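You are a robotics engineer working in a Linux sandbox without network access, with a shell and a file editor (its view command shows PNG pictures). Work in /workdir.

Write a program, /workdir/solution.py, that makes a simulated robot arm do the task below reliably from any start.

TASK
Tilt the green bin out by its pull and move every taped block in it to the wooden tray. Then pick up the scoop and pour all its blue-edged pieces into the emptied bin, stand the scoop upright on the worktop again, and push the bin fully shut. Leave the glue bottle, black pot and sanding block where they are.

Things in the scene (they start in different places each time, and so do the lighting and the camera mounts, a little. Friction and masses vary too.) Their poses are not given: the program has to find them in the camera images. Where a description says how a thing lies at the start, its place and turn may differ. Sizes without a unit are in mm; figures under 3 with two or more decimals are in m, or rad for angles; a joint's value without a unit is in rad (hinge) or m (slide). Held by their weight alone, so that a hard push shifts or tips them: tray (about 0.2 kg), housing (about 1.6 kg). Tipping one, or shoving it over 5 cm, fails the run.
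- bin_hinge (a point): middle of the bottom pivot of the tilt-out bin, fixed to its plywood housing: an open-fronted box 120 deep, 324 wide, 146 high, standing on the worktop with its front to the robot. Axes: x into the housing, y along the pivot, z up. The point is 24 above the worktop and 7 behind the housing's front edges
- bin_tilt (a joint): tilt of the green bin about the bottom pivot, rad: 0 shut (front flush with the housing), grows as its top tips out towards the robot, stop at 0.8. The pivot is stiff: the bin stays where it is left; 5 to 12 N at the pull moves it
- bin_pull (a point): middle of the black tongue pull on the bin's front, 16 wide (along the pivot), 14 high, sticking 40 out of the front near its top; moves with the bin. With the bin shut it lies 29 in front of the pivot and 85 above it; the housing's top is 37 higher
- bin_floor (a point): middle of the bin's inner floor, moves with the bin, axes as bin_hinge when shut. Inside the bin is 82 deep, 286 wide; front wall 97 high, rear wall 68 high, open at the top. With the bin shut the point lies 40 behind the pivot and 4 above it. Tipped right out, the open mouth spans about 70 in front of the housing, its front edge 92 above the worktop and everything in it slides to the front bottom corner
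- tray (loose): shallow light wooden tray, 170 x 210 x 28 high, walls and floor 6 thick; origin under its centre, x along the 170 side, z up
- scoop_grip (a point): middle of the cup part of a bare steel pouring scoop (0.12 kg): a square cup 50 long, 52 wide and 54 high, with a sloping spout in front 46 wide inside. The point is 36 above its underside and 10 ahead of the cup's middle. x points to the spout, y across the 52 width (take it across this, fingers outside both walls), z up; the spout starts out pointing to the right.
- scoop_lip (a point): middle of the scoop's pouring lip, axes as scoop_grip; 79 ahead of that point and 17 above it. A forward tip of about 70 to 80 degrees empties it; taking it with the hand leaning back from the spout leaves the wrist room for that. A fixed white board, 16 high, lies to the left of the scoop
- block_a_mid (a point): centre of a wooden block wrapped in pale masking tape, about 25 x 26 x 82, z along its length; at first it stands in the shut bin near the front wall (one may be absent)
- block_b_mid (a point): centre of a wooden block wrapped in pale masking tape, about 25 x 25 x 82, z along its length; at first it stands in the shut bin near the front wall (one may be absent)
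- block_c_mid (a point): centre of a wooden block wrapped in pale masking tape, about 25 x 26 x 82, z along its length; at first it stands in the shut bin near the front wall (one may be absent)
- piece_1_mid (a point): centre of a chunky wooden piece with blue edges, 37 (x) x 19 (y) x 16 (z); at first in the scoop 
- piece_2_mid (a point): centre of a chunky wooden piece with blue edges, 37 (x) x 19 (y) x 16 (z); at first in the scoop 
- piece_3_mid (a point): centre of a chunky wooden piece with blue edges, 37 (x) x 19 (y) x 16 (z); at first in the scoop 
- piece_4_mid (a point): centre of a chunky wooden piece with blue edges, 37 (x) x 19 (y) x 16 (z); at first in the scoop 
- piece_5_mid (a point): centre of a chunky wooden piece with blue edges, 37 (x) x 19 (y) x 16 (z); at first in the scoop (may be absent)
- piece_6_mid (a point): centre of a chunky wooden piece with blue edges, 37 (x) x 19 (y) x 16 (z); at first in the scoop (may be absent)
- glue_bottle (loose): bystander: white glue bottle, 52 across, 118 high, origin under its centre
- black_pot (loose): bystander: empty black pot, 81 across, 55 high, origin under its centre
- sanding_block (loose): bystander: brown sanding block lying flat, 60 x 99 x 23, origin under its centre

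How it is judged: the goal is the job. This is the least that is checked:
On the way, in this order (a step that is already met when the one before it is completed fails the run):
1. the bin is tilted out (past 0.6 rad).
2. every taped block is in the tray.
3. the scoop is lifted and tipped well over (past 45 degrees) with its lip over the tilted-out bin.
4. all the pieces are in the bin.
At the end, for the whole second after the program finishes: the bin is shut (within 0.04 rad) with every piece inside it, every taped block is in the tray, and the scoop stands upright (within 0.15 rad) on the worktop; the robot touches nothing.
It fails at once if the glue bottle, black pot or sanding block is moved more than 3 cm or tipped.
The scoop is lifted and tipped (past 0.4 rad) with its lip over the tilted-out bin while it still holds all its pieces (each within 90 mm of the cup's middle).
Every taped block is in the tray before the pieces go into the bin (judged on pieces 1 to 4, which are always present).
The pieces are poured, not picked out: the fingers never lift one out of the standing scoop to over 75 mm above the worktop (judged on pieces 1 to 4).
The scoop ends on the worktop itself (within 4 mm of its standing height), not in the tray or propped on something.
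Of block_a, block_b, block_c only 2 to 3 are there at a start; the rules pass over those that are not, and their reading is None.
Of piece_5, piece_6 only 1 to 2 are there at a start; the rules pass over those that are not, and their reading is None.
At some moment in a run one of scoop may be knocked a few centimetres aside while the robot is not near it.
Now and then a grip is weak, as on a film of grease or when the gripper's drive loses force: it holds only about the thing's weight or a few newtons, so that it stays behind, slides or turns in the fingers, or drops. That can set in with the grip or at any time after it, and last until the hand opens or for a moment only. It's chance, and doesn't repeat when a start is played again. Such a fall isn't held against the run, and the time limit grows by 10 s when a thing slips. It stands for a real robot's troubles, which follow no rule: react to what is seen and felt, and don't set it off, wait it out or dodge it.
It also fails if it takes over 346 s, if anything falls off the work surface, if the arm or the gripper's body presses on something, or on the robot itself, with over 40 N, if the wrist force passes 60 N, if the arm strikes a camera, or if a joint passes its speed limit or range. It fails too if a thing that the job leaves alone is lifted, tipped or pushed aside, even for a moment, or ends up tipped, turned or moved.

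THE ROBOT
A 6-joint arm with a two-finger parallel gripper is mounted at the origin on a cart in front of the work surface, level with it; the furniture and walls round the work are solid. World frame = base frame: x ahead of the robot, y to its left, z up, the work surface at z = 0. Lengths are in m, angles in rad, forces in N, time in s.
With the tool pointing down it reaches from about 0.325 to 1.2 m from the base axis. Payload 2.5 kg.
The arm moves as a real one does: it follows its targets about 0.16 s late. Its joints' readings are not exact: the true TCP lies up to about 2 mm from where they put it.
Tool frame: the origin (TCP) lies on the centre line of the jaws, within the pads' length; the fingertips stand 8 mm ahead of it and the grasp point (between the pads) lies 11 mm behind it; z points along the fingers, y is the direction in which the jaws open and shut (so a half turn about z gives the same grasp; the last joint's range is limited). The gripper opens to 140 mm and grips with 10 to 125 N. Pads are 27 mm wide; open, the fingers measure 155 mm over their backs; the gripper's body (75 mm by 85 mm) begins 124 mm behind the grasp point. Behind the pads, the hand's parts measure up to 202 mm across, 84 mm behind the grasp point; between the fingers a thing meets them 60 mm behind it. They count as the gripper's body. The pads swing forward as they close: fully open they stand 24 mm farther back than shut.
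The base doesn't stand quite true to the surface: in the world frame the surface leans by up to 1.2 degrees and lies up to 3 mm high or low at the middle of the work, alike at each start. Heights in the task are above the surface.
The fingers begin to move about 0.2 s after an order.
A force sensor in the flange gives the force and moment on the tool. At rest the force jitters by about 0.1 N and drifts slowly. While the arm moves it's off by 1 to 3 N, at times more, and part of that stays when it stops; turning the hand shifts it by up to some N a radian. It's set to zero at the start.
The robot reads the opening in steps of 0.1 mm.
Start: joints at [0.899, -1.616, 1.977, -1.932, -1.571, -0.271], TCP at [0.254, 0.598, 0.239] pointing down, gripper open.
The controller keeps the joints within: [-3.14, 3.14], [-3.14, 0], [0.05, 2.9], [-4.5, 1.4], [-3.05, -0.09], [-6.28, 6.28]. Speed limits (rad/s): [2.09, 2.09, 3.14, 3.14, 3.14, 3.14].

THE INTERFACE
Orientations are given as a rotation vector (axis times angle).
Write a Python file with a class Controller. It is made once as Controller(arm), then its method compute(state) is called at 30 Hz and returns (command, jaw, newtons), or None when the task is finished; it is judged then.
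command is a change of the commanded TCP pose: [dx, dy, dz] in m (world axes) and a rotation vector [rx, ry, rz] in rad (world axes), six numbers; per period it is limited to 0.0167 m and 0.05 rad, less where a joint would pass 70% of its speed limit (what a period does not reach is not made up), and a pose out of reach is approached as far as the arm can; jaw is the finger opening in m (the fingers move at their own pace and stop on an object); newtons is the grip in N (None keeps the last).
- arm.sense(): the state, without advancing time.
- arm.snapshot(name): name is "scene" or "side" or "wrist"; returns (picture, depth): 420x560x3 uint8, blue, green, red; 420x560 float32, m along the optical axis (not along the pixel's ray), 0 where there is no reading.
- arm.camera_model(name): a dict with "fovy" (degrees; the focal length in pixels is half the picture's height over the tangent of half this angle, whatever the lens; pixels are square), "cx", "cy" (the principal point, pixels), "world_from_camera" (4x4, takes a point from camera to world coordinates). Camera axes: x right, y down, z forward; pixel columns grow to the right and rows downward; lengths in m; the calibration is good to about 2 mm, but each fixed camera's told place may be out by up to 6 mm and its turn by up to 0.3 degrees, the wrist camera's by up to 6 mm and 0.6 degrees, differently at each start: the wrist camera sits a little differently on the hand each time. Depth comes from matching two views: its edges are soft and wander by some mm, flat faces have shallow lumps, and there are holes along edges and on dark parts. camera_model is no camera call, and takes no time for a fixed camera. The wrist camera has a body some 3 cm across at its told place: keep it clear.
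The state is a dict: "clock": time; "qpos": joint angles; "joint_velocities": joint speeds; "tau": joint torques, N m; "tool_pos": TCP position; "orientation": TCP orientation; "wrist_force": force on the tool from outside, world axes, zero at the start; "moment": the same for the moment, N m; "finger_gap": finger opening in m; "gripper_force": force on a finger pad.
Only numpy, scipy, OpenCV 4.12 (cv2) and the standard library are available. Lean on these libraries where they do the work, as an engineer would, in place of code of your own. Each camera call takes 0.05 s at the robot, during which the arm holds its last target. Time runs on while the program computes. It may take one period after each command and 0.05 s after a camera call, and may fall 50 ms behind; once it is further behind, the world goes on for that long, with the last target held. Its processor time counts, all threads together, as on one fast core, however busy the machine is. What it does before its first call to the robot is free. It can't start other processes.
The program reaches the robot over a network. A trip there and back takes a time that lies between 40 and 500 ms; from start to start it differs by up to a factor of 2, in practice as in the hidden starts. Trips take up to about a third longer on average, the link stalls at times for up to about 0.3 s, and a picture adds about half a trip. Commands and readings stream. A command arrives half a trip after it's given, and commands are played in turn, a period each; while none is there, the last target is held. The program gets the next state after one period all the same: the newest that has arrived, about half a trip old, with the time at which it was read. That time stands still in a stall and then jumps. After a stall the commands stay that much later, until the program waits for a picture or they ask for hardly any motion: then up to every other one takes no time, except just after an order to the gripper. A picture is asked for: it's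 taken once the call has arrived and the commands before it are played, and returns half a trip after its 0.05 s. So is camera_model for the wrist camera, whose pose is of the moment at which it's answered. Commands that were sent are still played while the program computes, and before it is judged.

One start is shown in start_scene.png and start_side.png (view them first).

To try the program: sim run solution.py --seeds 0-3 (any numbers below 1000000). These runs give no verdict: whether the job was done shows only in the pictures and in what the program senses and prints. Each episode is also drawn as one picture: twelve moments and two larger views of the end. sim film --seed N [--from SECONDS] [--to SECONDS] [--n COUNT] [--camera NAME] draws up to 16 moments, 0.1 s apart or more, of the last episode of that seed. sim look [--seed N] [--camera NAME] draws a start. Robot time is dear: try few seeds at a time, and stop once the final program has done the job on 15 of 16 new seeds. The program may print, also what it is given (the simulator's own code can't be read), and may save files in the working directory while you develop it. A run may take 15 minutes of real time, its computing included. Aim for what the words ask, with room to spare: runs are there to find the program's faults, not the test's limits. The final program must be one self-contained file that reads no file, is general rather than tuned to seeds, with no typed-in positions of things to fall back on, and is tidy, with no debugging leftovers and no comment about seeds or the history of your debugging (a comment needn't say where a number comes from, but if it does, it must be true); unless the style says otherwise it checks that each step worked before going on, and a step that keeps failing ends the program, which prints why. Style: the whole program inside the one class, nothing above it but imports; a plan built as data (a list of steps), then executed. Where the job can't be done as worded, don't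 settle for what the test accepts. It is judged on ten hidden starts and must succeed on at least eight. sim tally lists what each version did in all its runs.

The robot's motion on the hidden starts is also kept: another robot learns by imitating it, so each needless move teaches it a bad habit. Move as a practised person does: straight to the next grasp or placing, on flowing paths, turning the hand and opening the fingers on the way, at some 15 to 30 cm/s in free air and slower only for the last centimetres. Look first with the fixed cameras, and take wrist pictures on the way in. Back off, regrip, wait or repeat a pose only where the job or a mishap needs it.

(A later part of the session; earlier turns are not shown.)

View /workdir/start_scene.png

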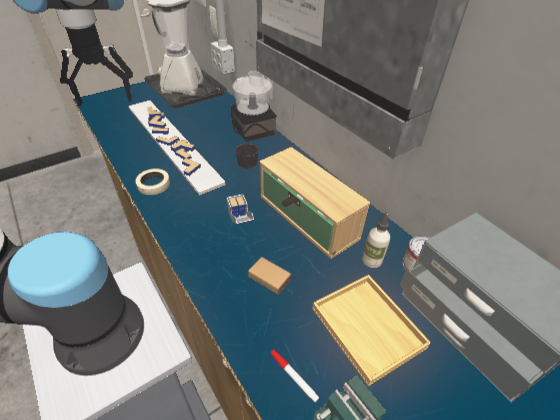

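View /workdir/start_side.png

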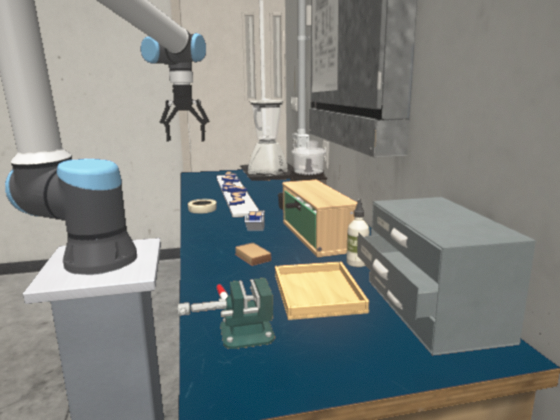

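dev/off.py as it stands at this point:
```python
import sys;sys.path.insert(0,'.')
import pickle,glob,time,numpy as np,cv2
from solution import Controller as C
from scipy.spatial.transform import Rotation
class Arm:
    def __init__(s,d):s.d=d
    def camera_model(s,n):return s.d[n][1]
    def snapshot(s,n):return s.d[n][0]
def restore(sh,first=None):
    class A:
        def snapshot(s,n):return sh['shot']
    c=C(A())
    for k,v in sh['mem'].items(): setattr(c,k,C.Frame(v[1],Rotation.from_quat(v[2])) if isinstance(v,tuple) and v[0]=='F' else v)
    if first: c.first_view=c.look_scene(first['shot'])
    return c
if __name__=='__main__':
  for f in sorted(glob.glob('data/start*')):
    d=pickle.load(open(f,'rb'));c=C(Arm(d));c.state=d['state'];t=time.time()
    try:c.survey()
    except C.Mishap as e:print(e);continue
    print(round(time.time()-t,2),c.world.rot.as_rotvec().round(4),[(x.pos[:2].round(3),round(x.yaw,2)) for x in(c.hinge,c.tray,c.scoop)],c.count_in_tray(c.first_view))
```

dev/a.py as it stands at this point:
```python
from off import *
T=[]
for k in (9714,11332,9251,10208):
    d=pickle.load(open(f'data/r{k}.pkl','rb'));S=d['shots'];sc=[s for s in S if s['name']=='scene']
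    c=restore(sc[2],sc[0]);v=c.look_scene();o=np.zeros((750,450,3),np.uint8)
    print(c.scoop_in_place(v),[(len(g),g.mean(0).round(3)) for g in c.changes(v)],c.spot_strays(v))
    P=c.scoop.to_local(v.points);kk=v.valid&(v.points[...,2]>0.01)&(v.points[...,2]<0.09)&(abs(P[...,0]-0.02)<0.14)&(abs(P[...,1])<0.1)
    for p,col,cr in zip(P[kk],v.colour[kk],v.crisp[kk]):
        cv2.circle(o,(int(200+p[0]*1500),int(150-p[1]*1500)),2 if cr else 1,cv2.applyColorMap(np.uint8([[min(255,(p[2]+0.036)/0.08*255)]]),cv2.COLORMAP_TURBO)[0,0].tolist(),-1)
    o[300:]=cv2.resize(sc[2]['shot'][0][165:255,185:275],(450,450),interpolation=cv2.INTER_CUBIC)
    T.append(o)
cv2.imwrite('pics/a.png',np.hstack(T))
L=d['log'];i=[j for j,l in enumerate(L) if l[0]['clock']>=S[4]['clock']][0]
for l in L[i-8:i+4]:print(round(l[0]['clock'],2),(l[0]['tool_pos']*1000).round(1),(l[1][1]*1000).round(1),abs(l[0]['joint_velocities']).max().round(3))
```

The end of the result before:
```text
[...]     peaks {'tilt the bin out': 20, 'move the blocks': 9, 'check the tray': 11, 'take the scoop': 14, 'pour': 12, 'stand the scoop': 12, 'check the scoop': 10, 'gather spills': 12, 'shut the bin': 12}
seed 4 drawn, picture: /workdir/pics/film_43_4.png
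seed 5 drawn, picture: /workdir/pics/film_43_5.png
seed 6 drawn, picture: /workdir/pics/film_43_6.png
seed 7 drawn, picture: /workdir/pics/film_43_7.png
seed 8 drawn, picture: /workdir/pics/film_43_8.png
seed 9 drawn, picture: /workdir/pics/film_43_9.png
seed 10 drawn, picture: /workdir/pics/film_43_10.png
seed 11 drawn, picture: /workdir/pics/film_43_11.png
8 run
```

```bash
cd /workdir; cat > dev/a.py <<'E'
from off import *
T=[]
for k,idx in ((10216,(7,8,10)),(8204,(7,8,10)),(8397,(6,7,8)),(11485,(7,)),(8453,(6,7))):
    S=pickle.load(open(f'data/r{k}.pkl','rb'))['shots']
    for i in idx:
        im=S[i]['shot'][0].copy();cv2.putText(im,f"{k} {i} {S[i]['clock']:.1f}",(5,20),0,0.6,(0,0,255),2);T.append(im)
cv2.imwrite('pics/a.png',np.vstack([np.hstack(T[i:i+3]) for i in range(0,len(T),3)]))
E
python3 dev/a.py
```

View /workdir/pics/a.png

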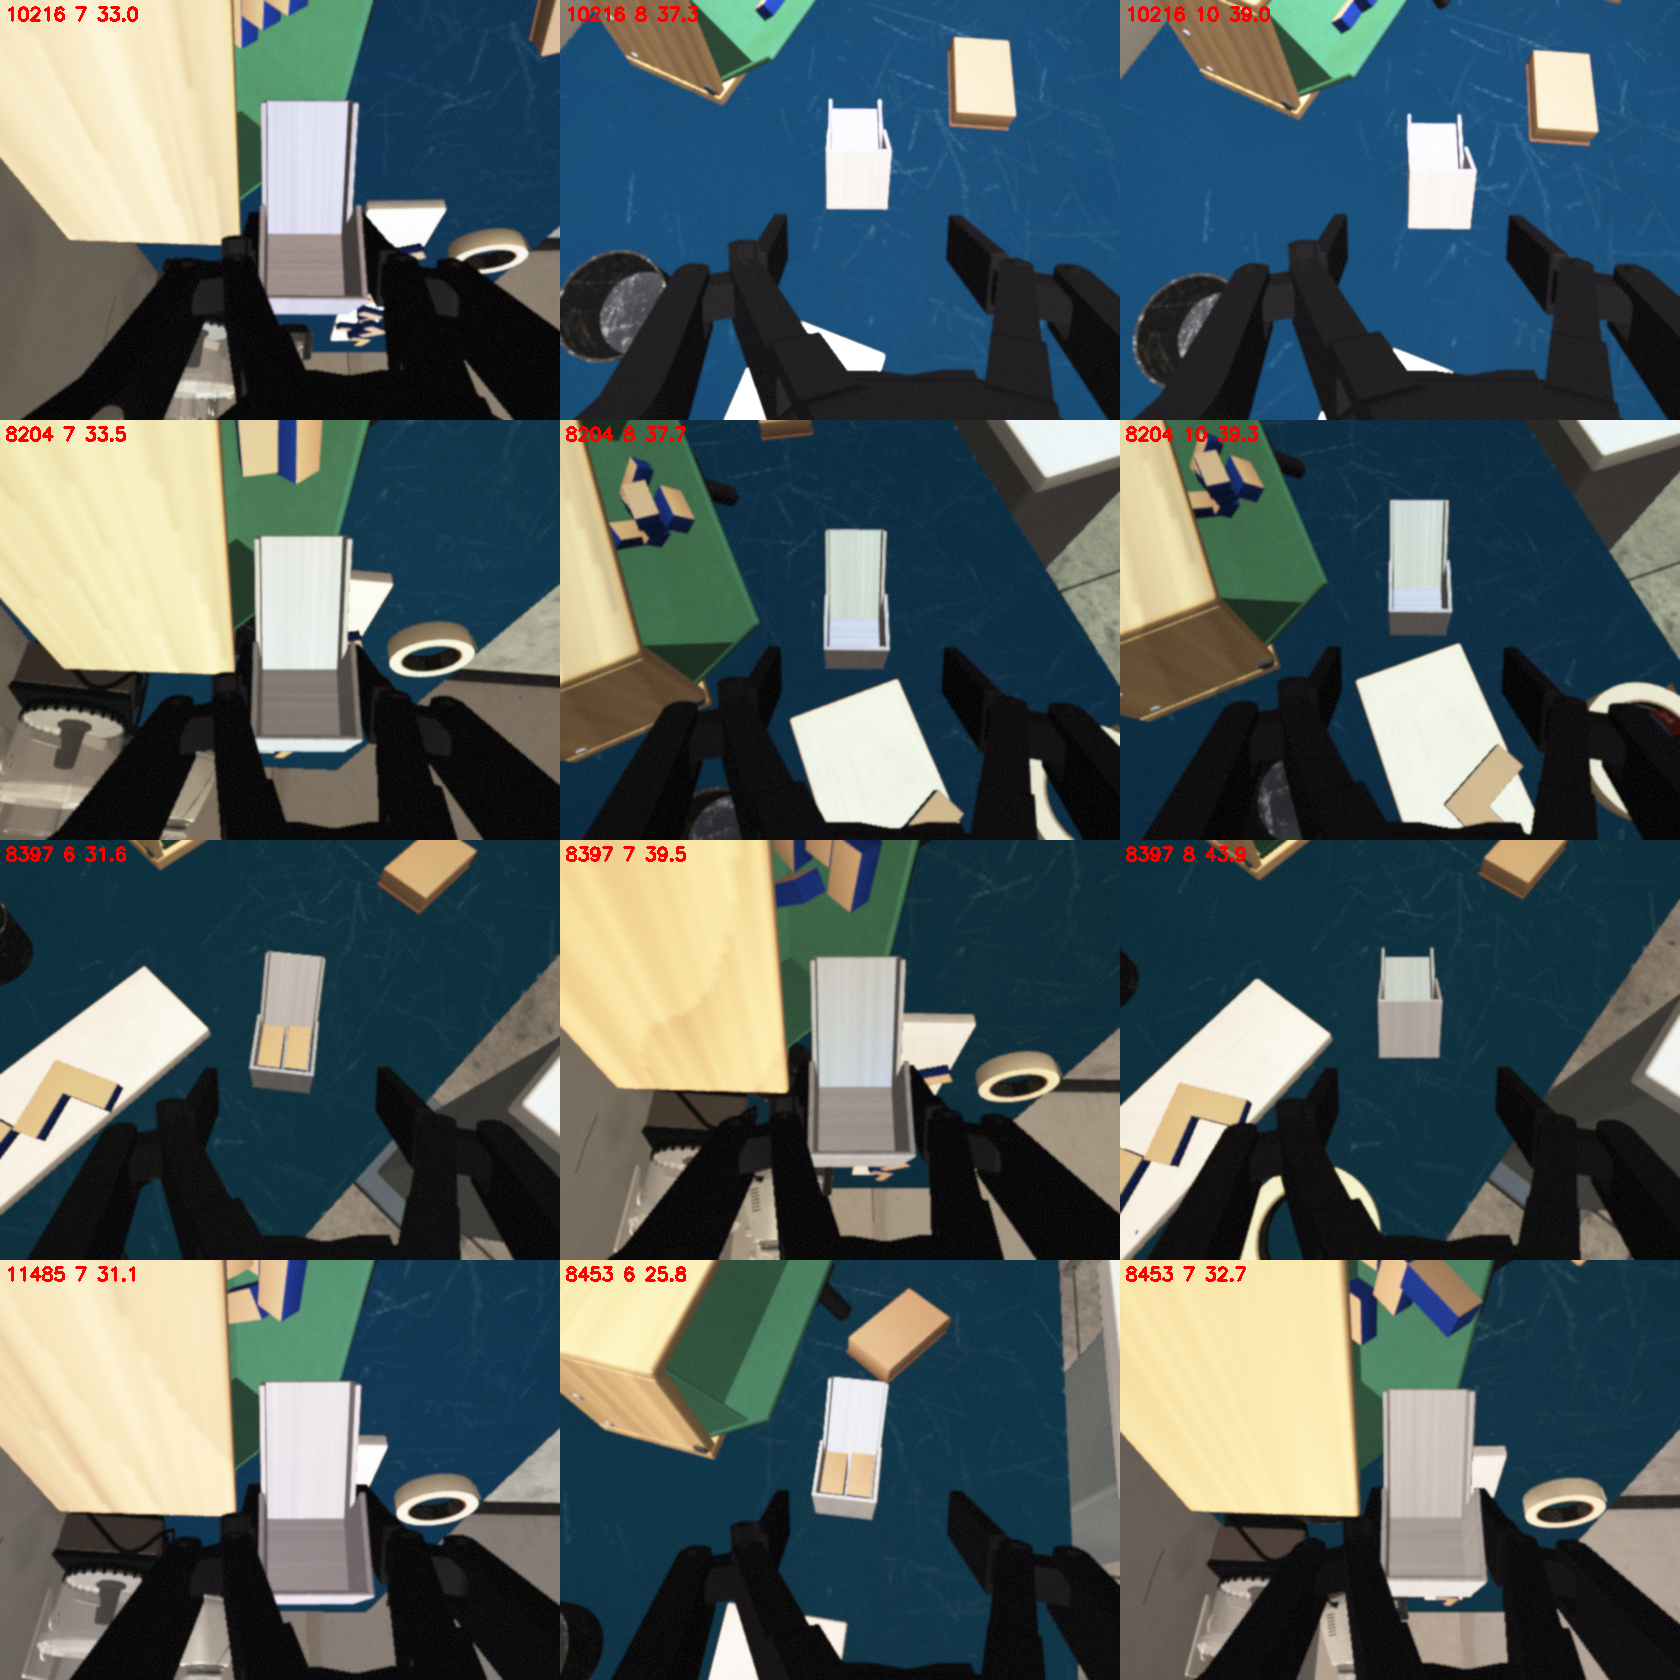

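```bash
cd /workdir; cat > dev/a.py <<'E'
from off import *
for k,t0,t1 in ((10216,35.3,37.0),(8397,41.8,43.4),(10810,41.6,42.9)):
    d=pickle.load(open(f'data/r{k}.pkl','rb'));print(k);f0=None
    for l in d['log']:
        s=l[0]
        if t0<s['clock']<t1:
            if f0 is None:f0=s['wrist_force']
            if int(s['clock']*30)%2==0:print(round(s['clock'],2),(s['tool_pos']*1000).round(1),(s['wrist_force']-f0).round(1),round(s['finger_gap']*1000,1),round(s['gripper_force']),l[2])
E
python3 dev/a.py; sim film --seed 5 --from 35.4 --to 36.9 --n 16 --camera wrist
```

```text
10216
35.4 [473.2 191.6 137.5] [-0.4  1.3  0.3] 51.5 21 0.0
35.43 [472.5 192.6 131. ] [0.  0.5 0.1] 51.5 21 0.0
35.47 [472.1 193.2 124. ] [0.4 0.5 0.2] 51.5 21 0.0
35.6 [471.3 194.6  92. ] [-1.1 -0.6 -1.1] 51.5 21 0.0
35.63 [471.1 194.8  84. ] [-0.2 -0.7 -1.4] 51.5 21 0.0
35.67 [471.  194.9  76.2] [-0.7 -0.7 -0.7] 51.5 21 0.0
35.8 [470.4 195.2  51. ] [ 0.5 -0.5 -2.2] 51.5 21 0.0
35.83 [470.3 195.2  46.6] [ 0.2 -0.7 -1.6] 51.5 21 0.06999999999999999
35.87 [470.3 195.3  42.8] [ 0.1 -0.5 -1.6] 51.5 21 0.06999999999999999
35.89 [470.2 195.3  40.4] [ 0.2 -0.  -1.3] 51.5 21 0.06999999999999999
36.0 [470.1 195.4  33.4] [-0.  -0.9 -1.3] 51.5 21 0.06999999999999999
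36.03 [470.1 195.5  32.1] [ 0.5 -0.2 -1. ] 51.5 21 0.06999999999999999
36.07 [470.2 195.5  31.1] [ 0.5  0.1 -1.1] 51.5 21 0.06999999999999999
36.2 [470.9 195.4  29.8] [-3.5 -4.7 17.9] 51.5 23 0.06999999999999999
36.23 [471.  195.4  29.7] [-3.2 -5.1 18.4] 51.5 23 0.06999999999999999
36.43 [470.4 195.6  28.7] [ 0.2 -0.7  0.9] 69.9 0 0.06999999999999999
36.6 [469.6 197.2  31.1] [ 0.2 -1.6 -0.1] 70.0 0 0.09
36.63 [469.2 198.2  32.7] [ 0.2 -1.3 -1. ] 70.0 0 0.09
36.67 [468.6 199.7  35.1] [ 0.5 -1.8 -1.1] 70.0 0 0.09
36.8 [464.7 210.3  52.1] [-0.3 -2.8 -0.8] 70.0 0 0.09
36.83 [463.4 213.9  58.1] [-0.2 -1.3 -1.2] 70.0 0 0.09
36.87 [462.  217.9  64.4] [ 0.1 -0.8 -0.8] 70.0 0 0.09
36.89 [460.9 221.1  69.4] [-0.3 -1.5 -0.5] 70.0 0 0.09
8397
41.82 [356.  265.8 160.4] [0. 0. 0.] 51.5 21 0.0
41.88 [349.4 270.2 153.9] [-0.6 -0.7 -0.5] 51.5 21 0.0
41.95 [345.1 273.2 143.4] [ 0.1 -0.8  0.1] 51.5 21 0.0
42.02 [342.8 275.1 129.5] [ 0.4 -0.8  0.4] 51.5 21 0.0
42.08 [341.7 276.2 113.5] [-0.2 -0.4 -0. ] 51.5 21 0.0
42.15 [341.2 276.8  96.8] [ 0.8 -0.7 -0.8] 51.5 21 0.0
42.21 [340.8 277.1  82.7] [ 0.3 -1.9 -1.1] 51.5 21 0.0
42.27 [340.6 277.3  68.3] [ 1.  -1.2 -2. ] 51.5 21 0.0
42.35 [340.3 277.4  55.2] [ 0.4 -1.9 -2.5] 51.5 21 0.06999999999999999
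42.42 [340.1 277.5  46.8] [ 0.6 -0.9 -1.5] 51.5 21 0.06999999999999999
42.48 [340.1 277.5  40.9] [ 0.1 -1.5 -1.6] 51.5 21 0.06999999999999999
42.54 [340.  277.6  37.5] [ 0.7 -1.7 -1. ] 51.5 21 0.06999999999999999
42.62 [340.  277.7  34.7] [ 0.9 -1.4 -1.7] 51.5 21 0.06999999999999999
42.67 [340.5 277.7  34. ] [-2.  -7.2 17.4] 51.5 22 0.06999999999999999
42.75 [340.9 277.8  33.5] [-1.9 -8.5 20.4] 51.5 23 0.06999999999999999
42.82 [341.1 277.8  33.3] [-1.1 -9.  21.3] 51.5 23 0.06999999999999999
42.88 [340.8 278.   32.9] [ 0.4 -1.5 -0.1] 57.4 0 0.06999999999999999
42.94 [340.3 277.9  32.4] [ 0.4 -1.4  0.1] 69.2 0 0.06999999999999999
43.01 [340.1 277.9  32.3] [ 0.7 -1.7  0.2] 70.0 0 0.06999999999999999
43.08 [339.7 278.3  33.1] [ 0.8 -1.7 -0.3] 70.0 0 0.09
43.15 [338.6 279.4  35.4] [ 1.2 -2.  -1. ] 70.0 0 0.09
43.22 [336.5 281.8  40.2] [ 1.2 -1.5 -2.2] 70.0 0 0.09
43.28 [333.3 285.9  48. ] [ 0.8 -1.5 -1.3] 70.0 0 0.09
43.35 [328.9 291.4  58.6] [ 1.1 -2.2 -1.3] 70.0 0 0.09
10810
41.62 [454.1 217.5 128.9] [0. 0. 0.] 51.5 20 0.0
41.68 [453.3 218.5 115. ] [-0.2 -0.4  0.5] 51.5 20 0.0
41.75 [452.8 219.2  98.4] [-0.4 -0.1  0.6] 51.5 20 0.0
41.83 [452.3 219.6  80.2] [ 0.5 -1.5 -0.4] 51.5 20 0.0
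41.88 [452.  219.8  67.4] [ 0.5 -1.6 -0.2] 51.5 20 0.0
41.95 [451.8 219.9  55.3] [ 1.2 -1.5 -0.6] 51.5 20 0.0
42.02 [451.6 220.1  45.2] [ 0.2 -1.8 -0.7] 51.5 20 0.06999999999999999
42.08 [451.5 220.1  39.8] [ 0.8 -1.8 -1.1] 51.5 20 0.06999999999999999
42.15 [451.4 220.2  35.4] [ 0.8 -2.3 -1.1] 51.5 20 0.06999999999999999
42.22 [451.4 220.2  32.7] [ 1.  -1.6 -0.3] 51.5 20 0.06999999999999999
42.28 [451.4 220.3  31.1] [ 1.  -2.1 -0. ] 51.5 20 0.06999999999999999
42.35 [451.5 220.3  30.3] [ 0.9 -1.9  0.2] 51.5 20 0.06999999999999999
42.42 [451.5 220.3  29.9] [ 0.7 -1.7  0.1] 51.5 20 0.06999999999999999
42.48 [451.5 220.4  29.7] [ 1.  -2.   0.2] 51.5 20 0.06999999999999999
42.55 [451.6 220.4  29.7] [ 1.  -1.8  1.3] 63.5 0 0.06999999999999999
42.62 [451.6 220.4  29.7] [ 0.9 -1.9  1.2] 69.9 0 0.06999999999999999
42.68 [451.6 220.6  30. ] [ 1.  -2.4  1.1] 70.0 0 0.06999999999999999
42.75 [451.6 221.4  31.2] [ 1.2 -2.5  0. ] 70.0 0 0.09
42.82 [451.7 223.4  34.3] [ 1.  -3.1 -0.3] 70.0 0 0.09
42.88 [452.  227.3  40.2] [ 1.3 -3.  -0.7] 70.0 0 0.09
picture: /workdir/pics/part_3_5.png
```

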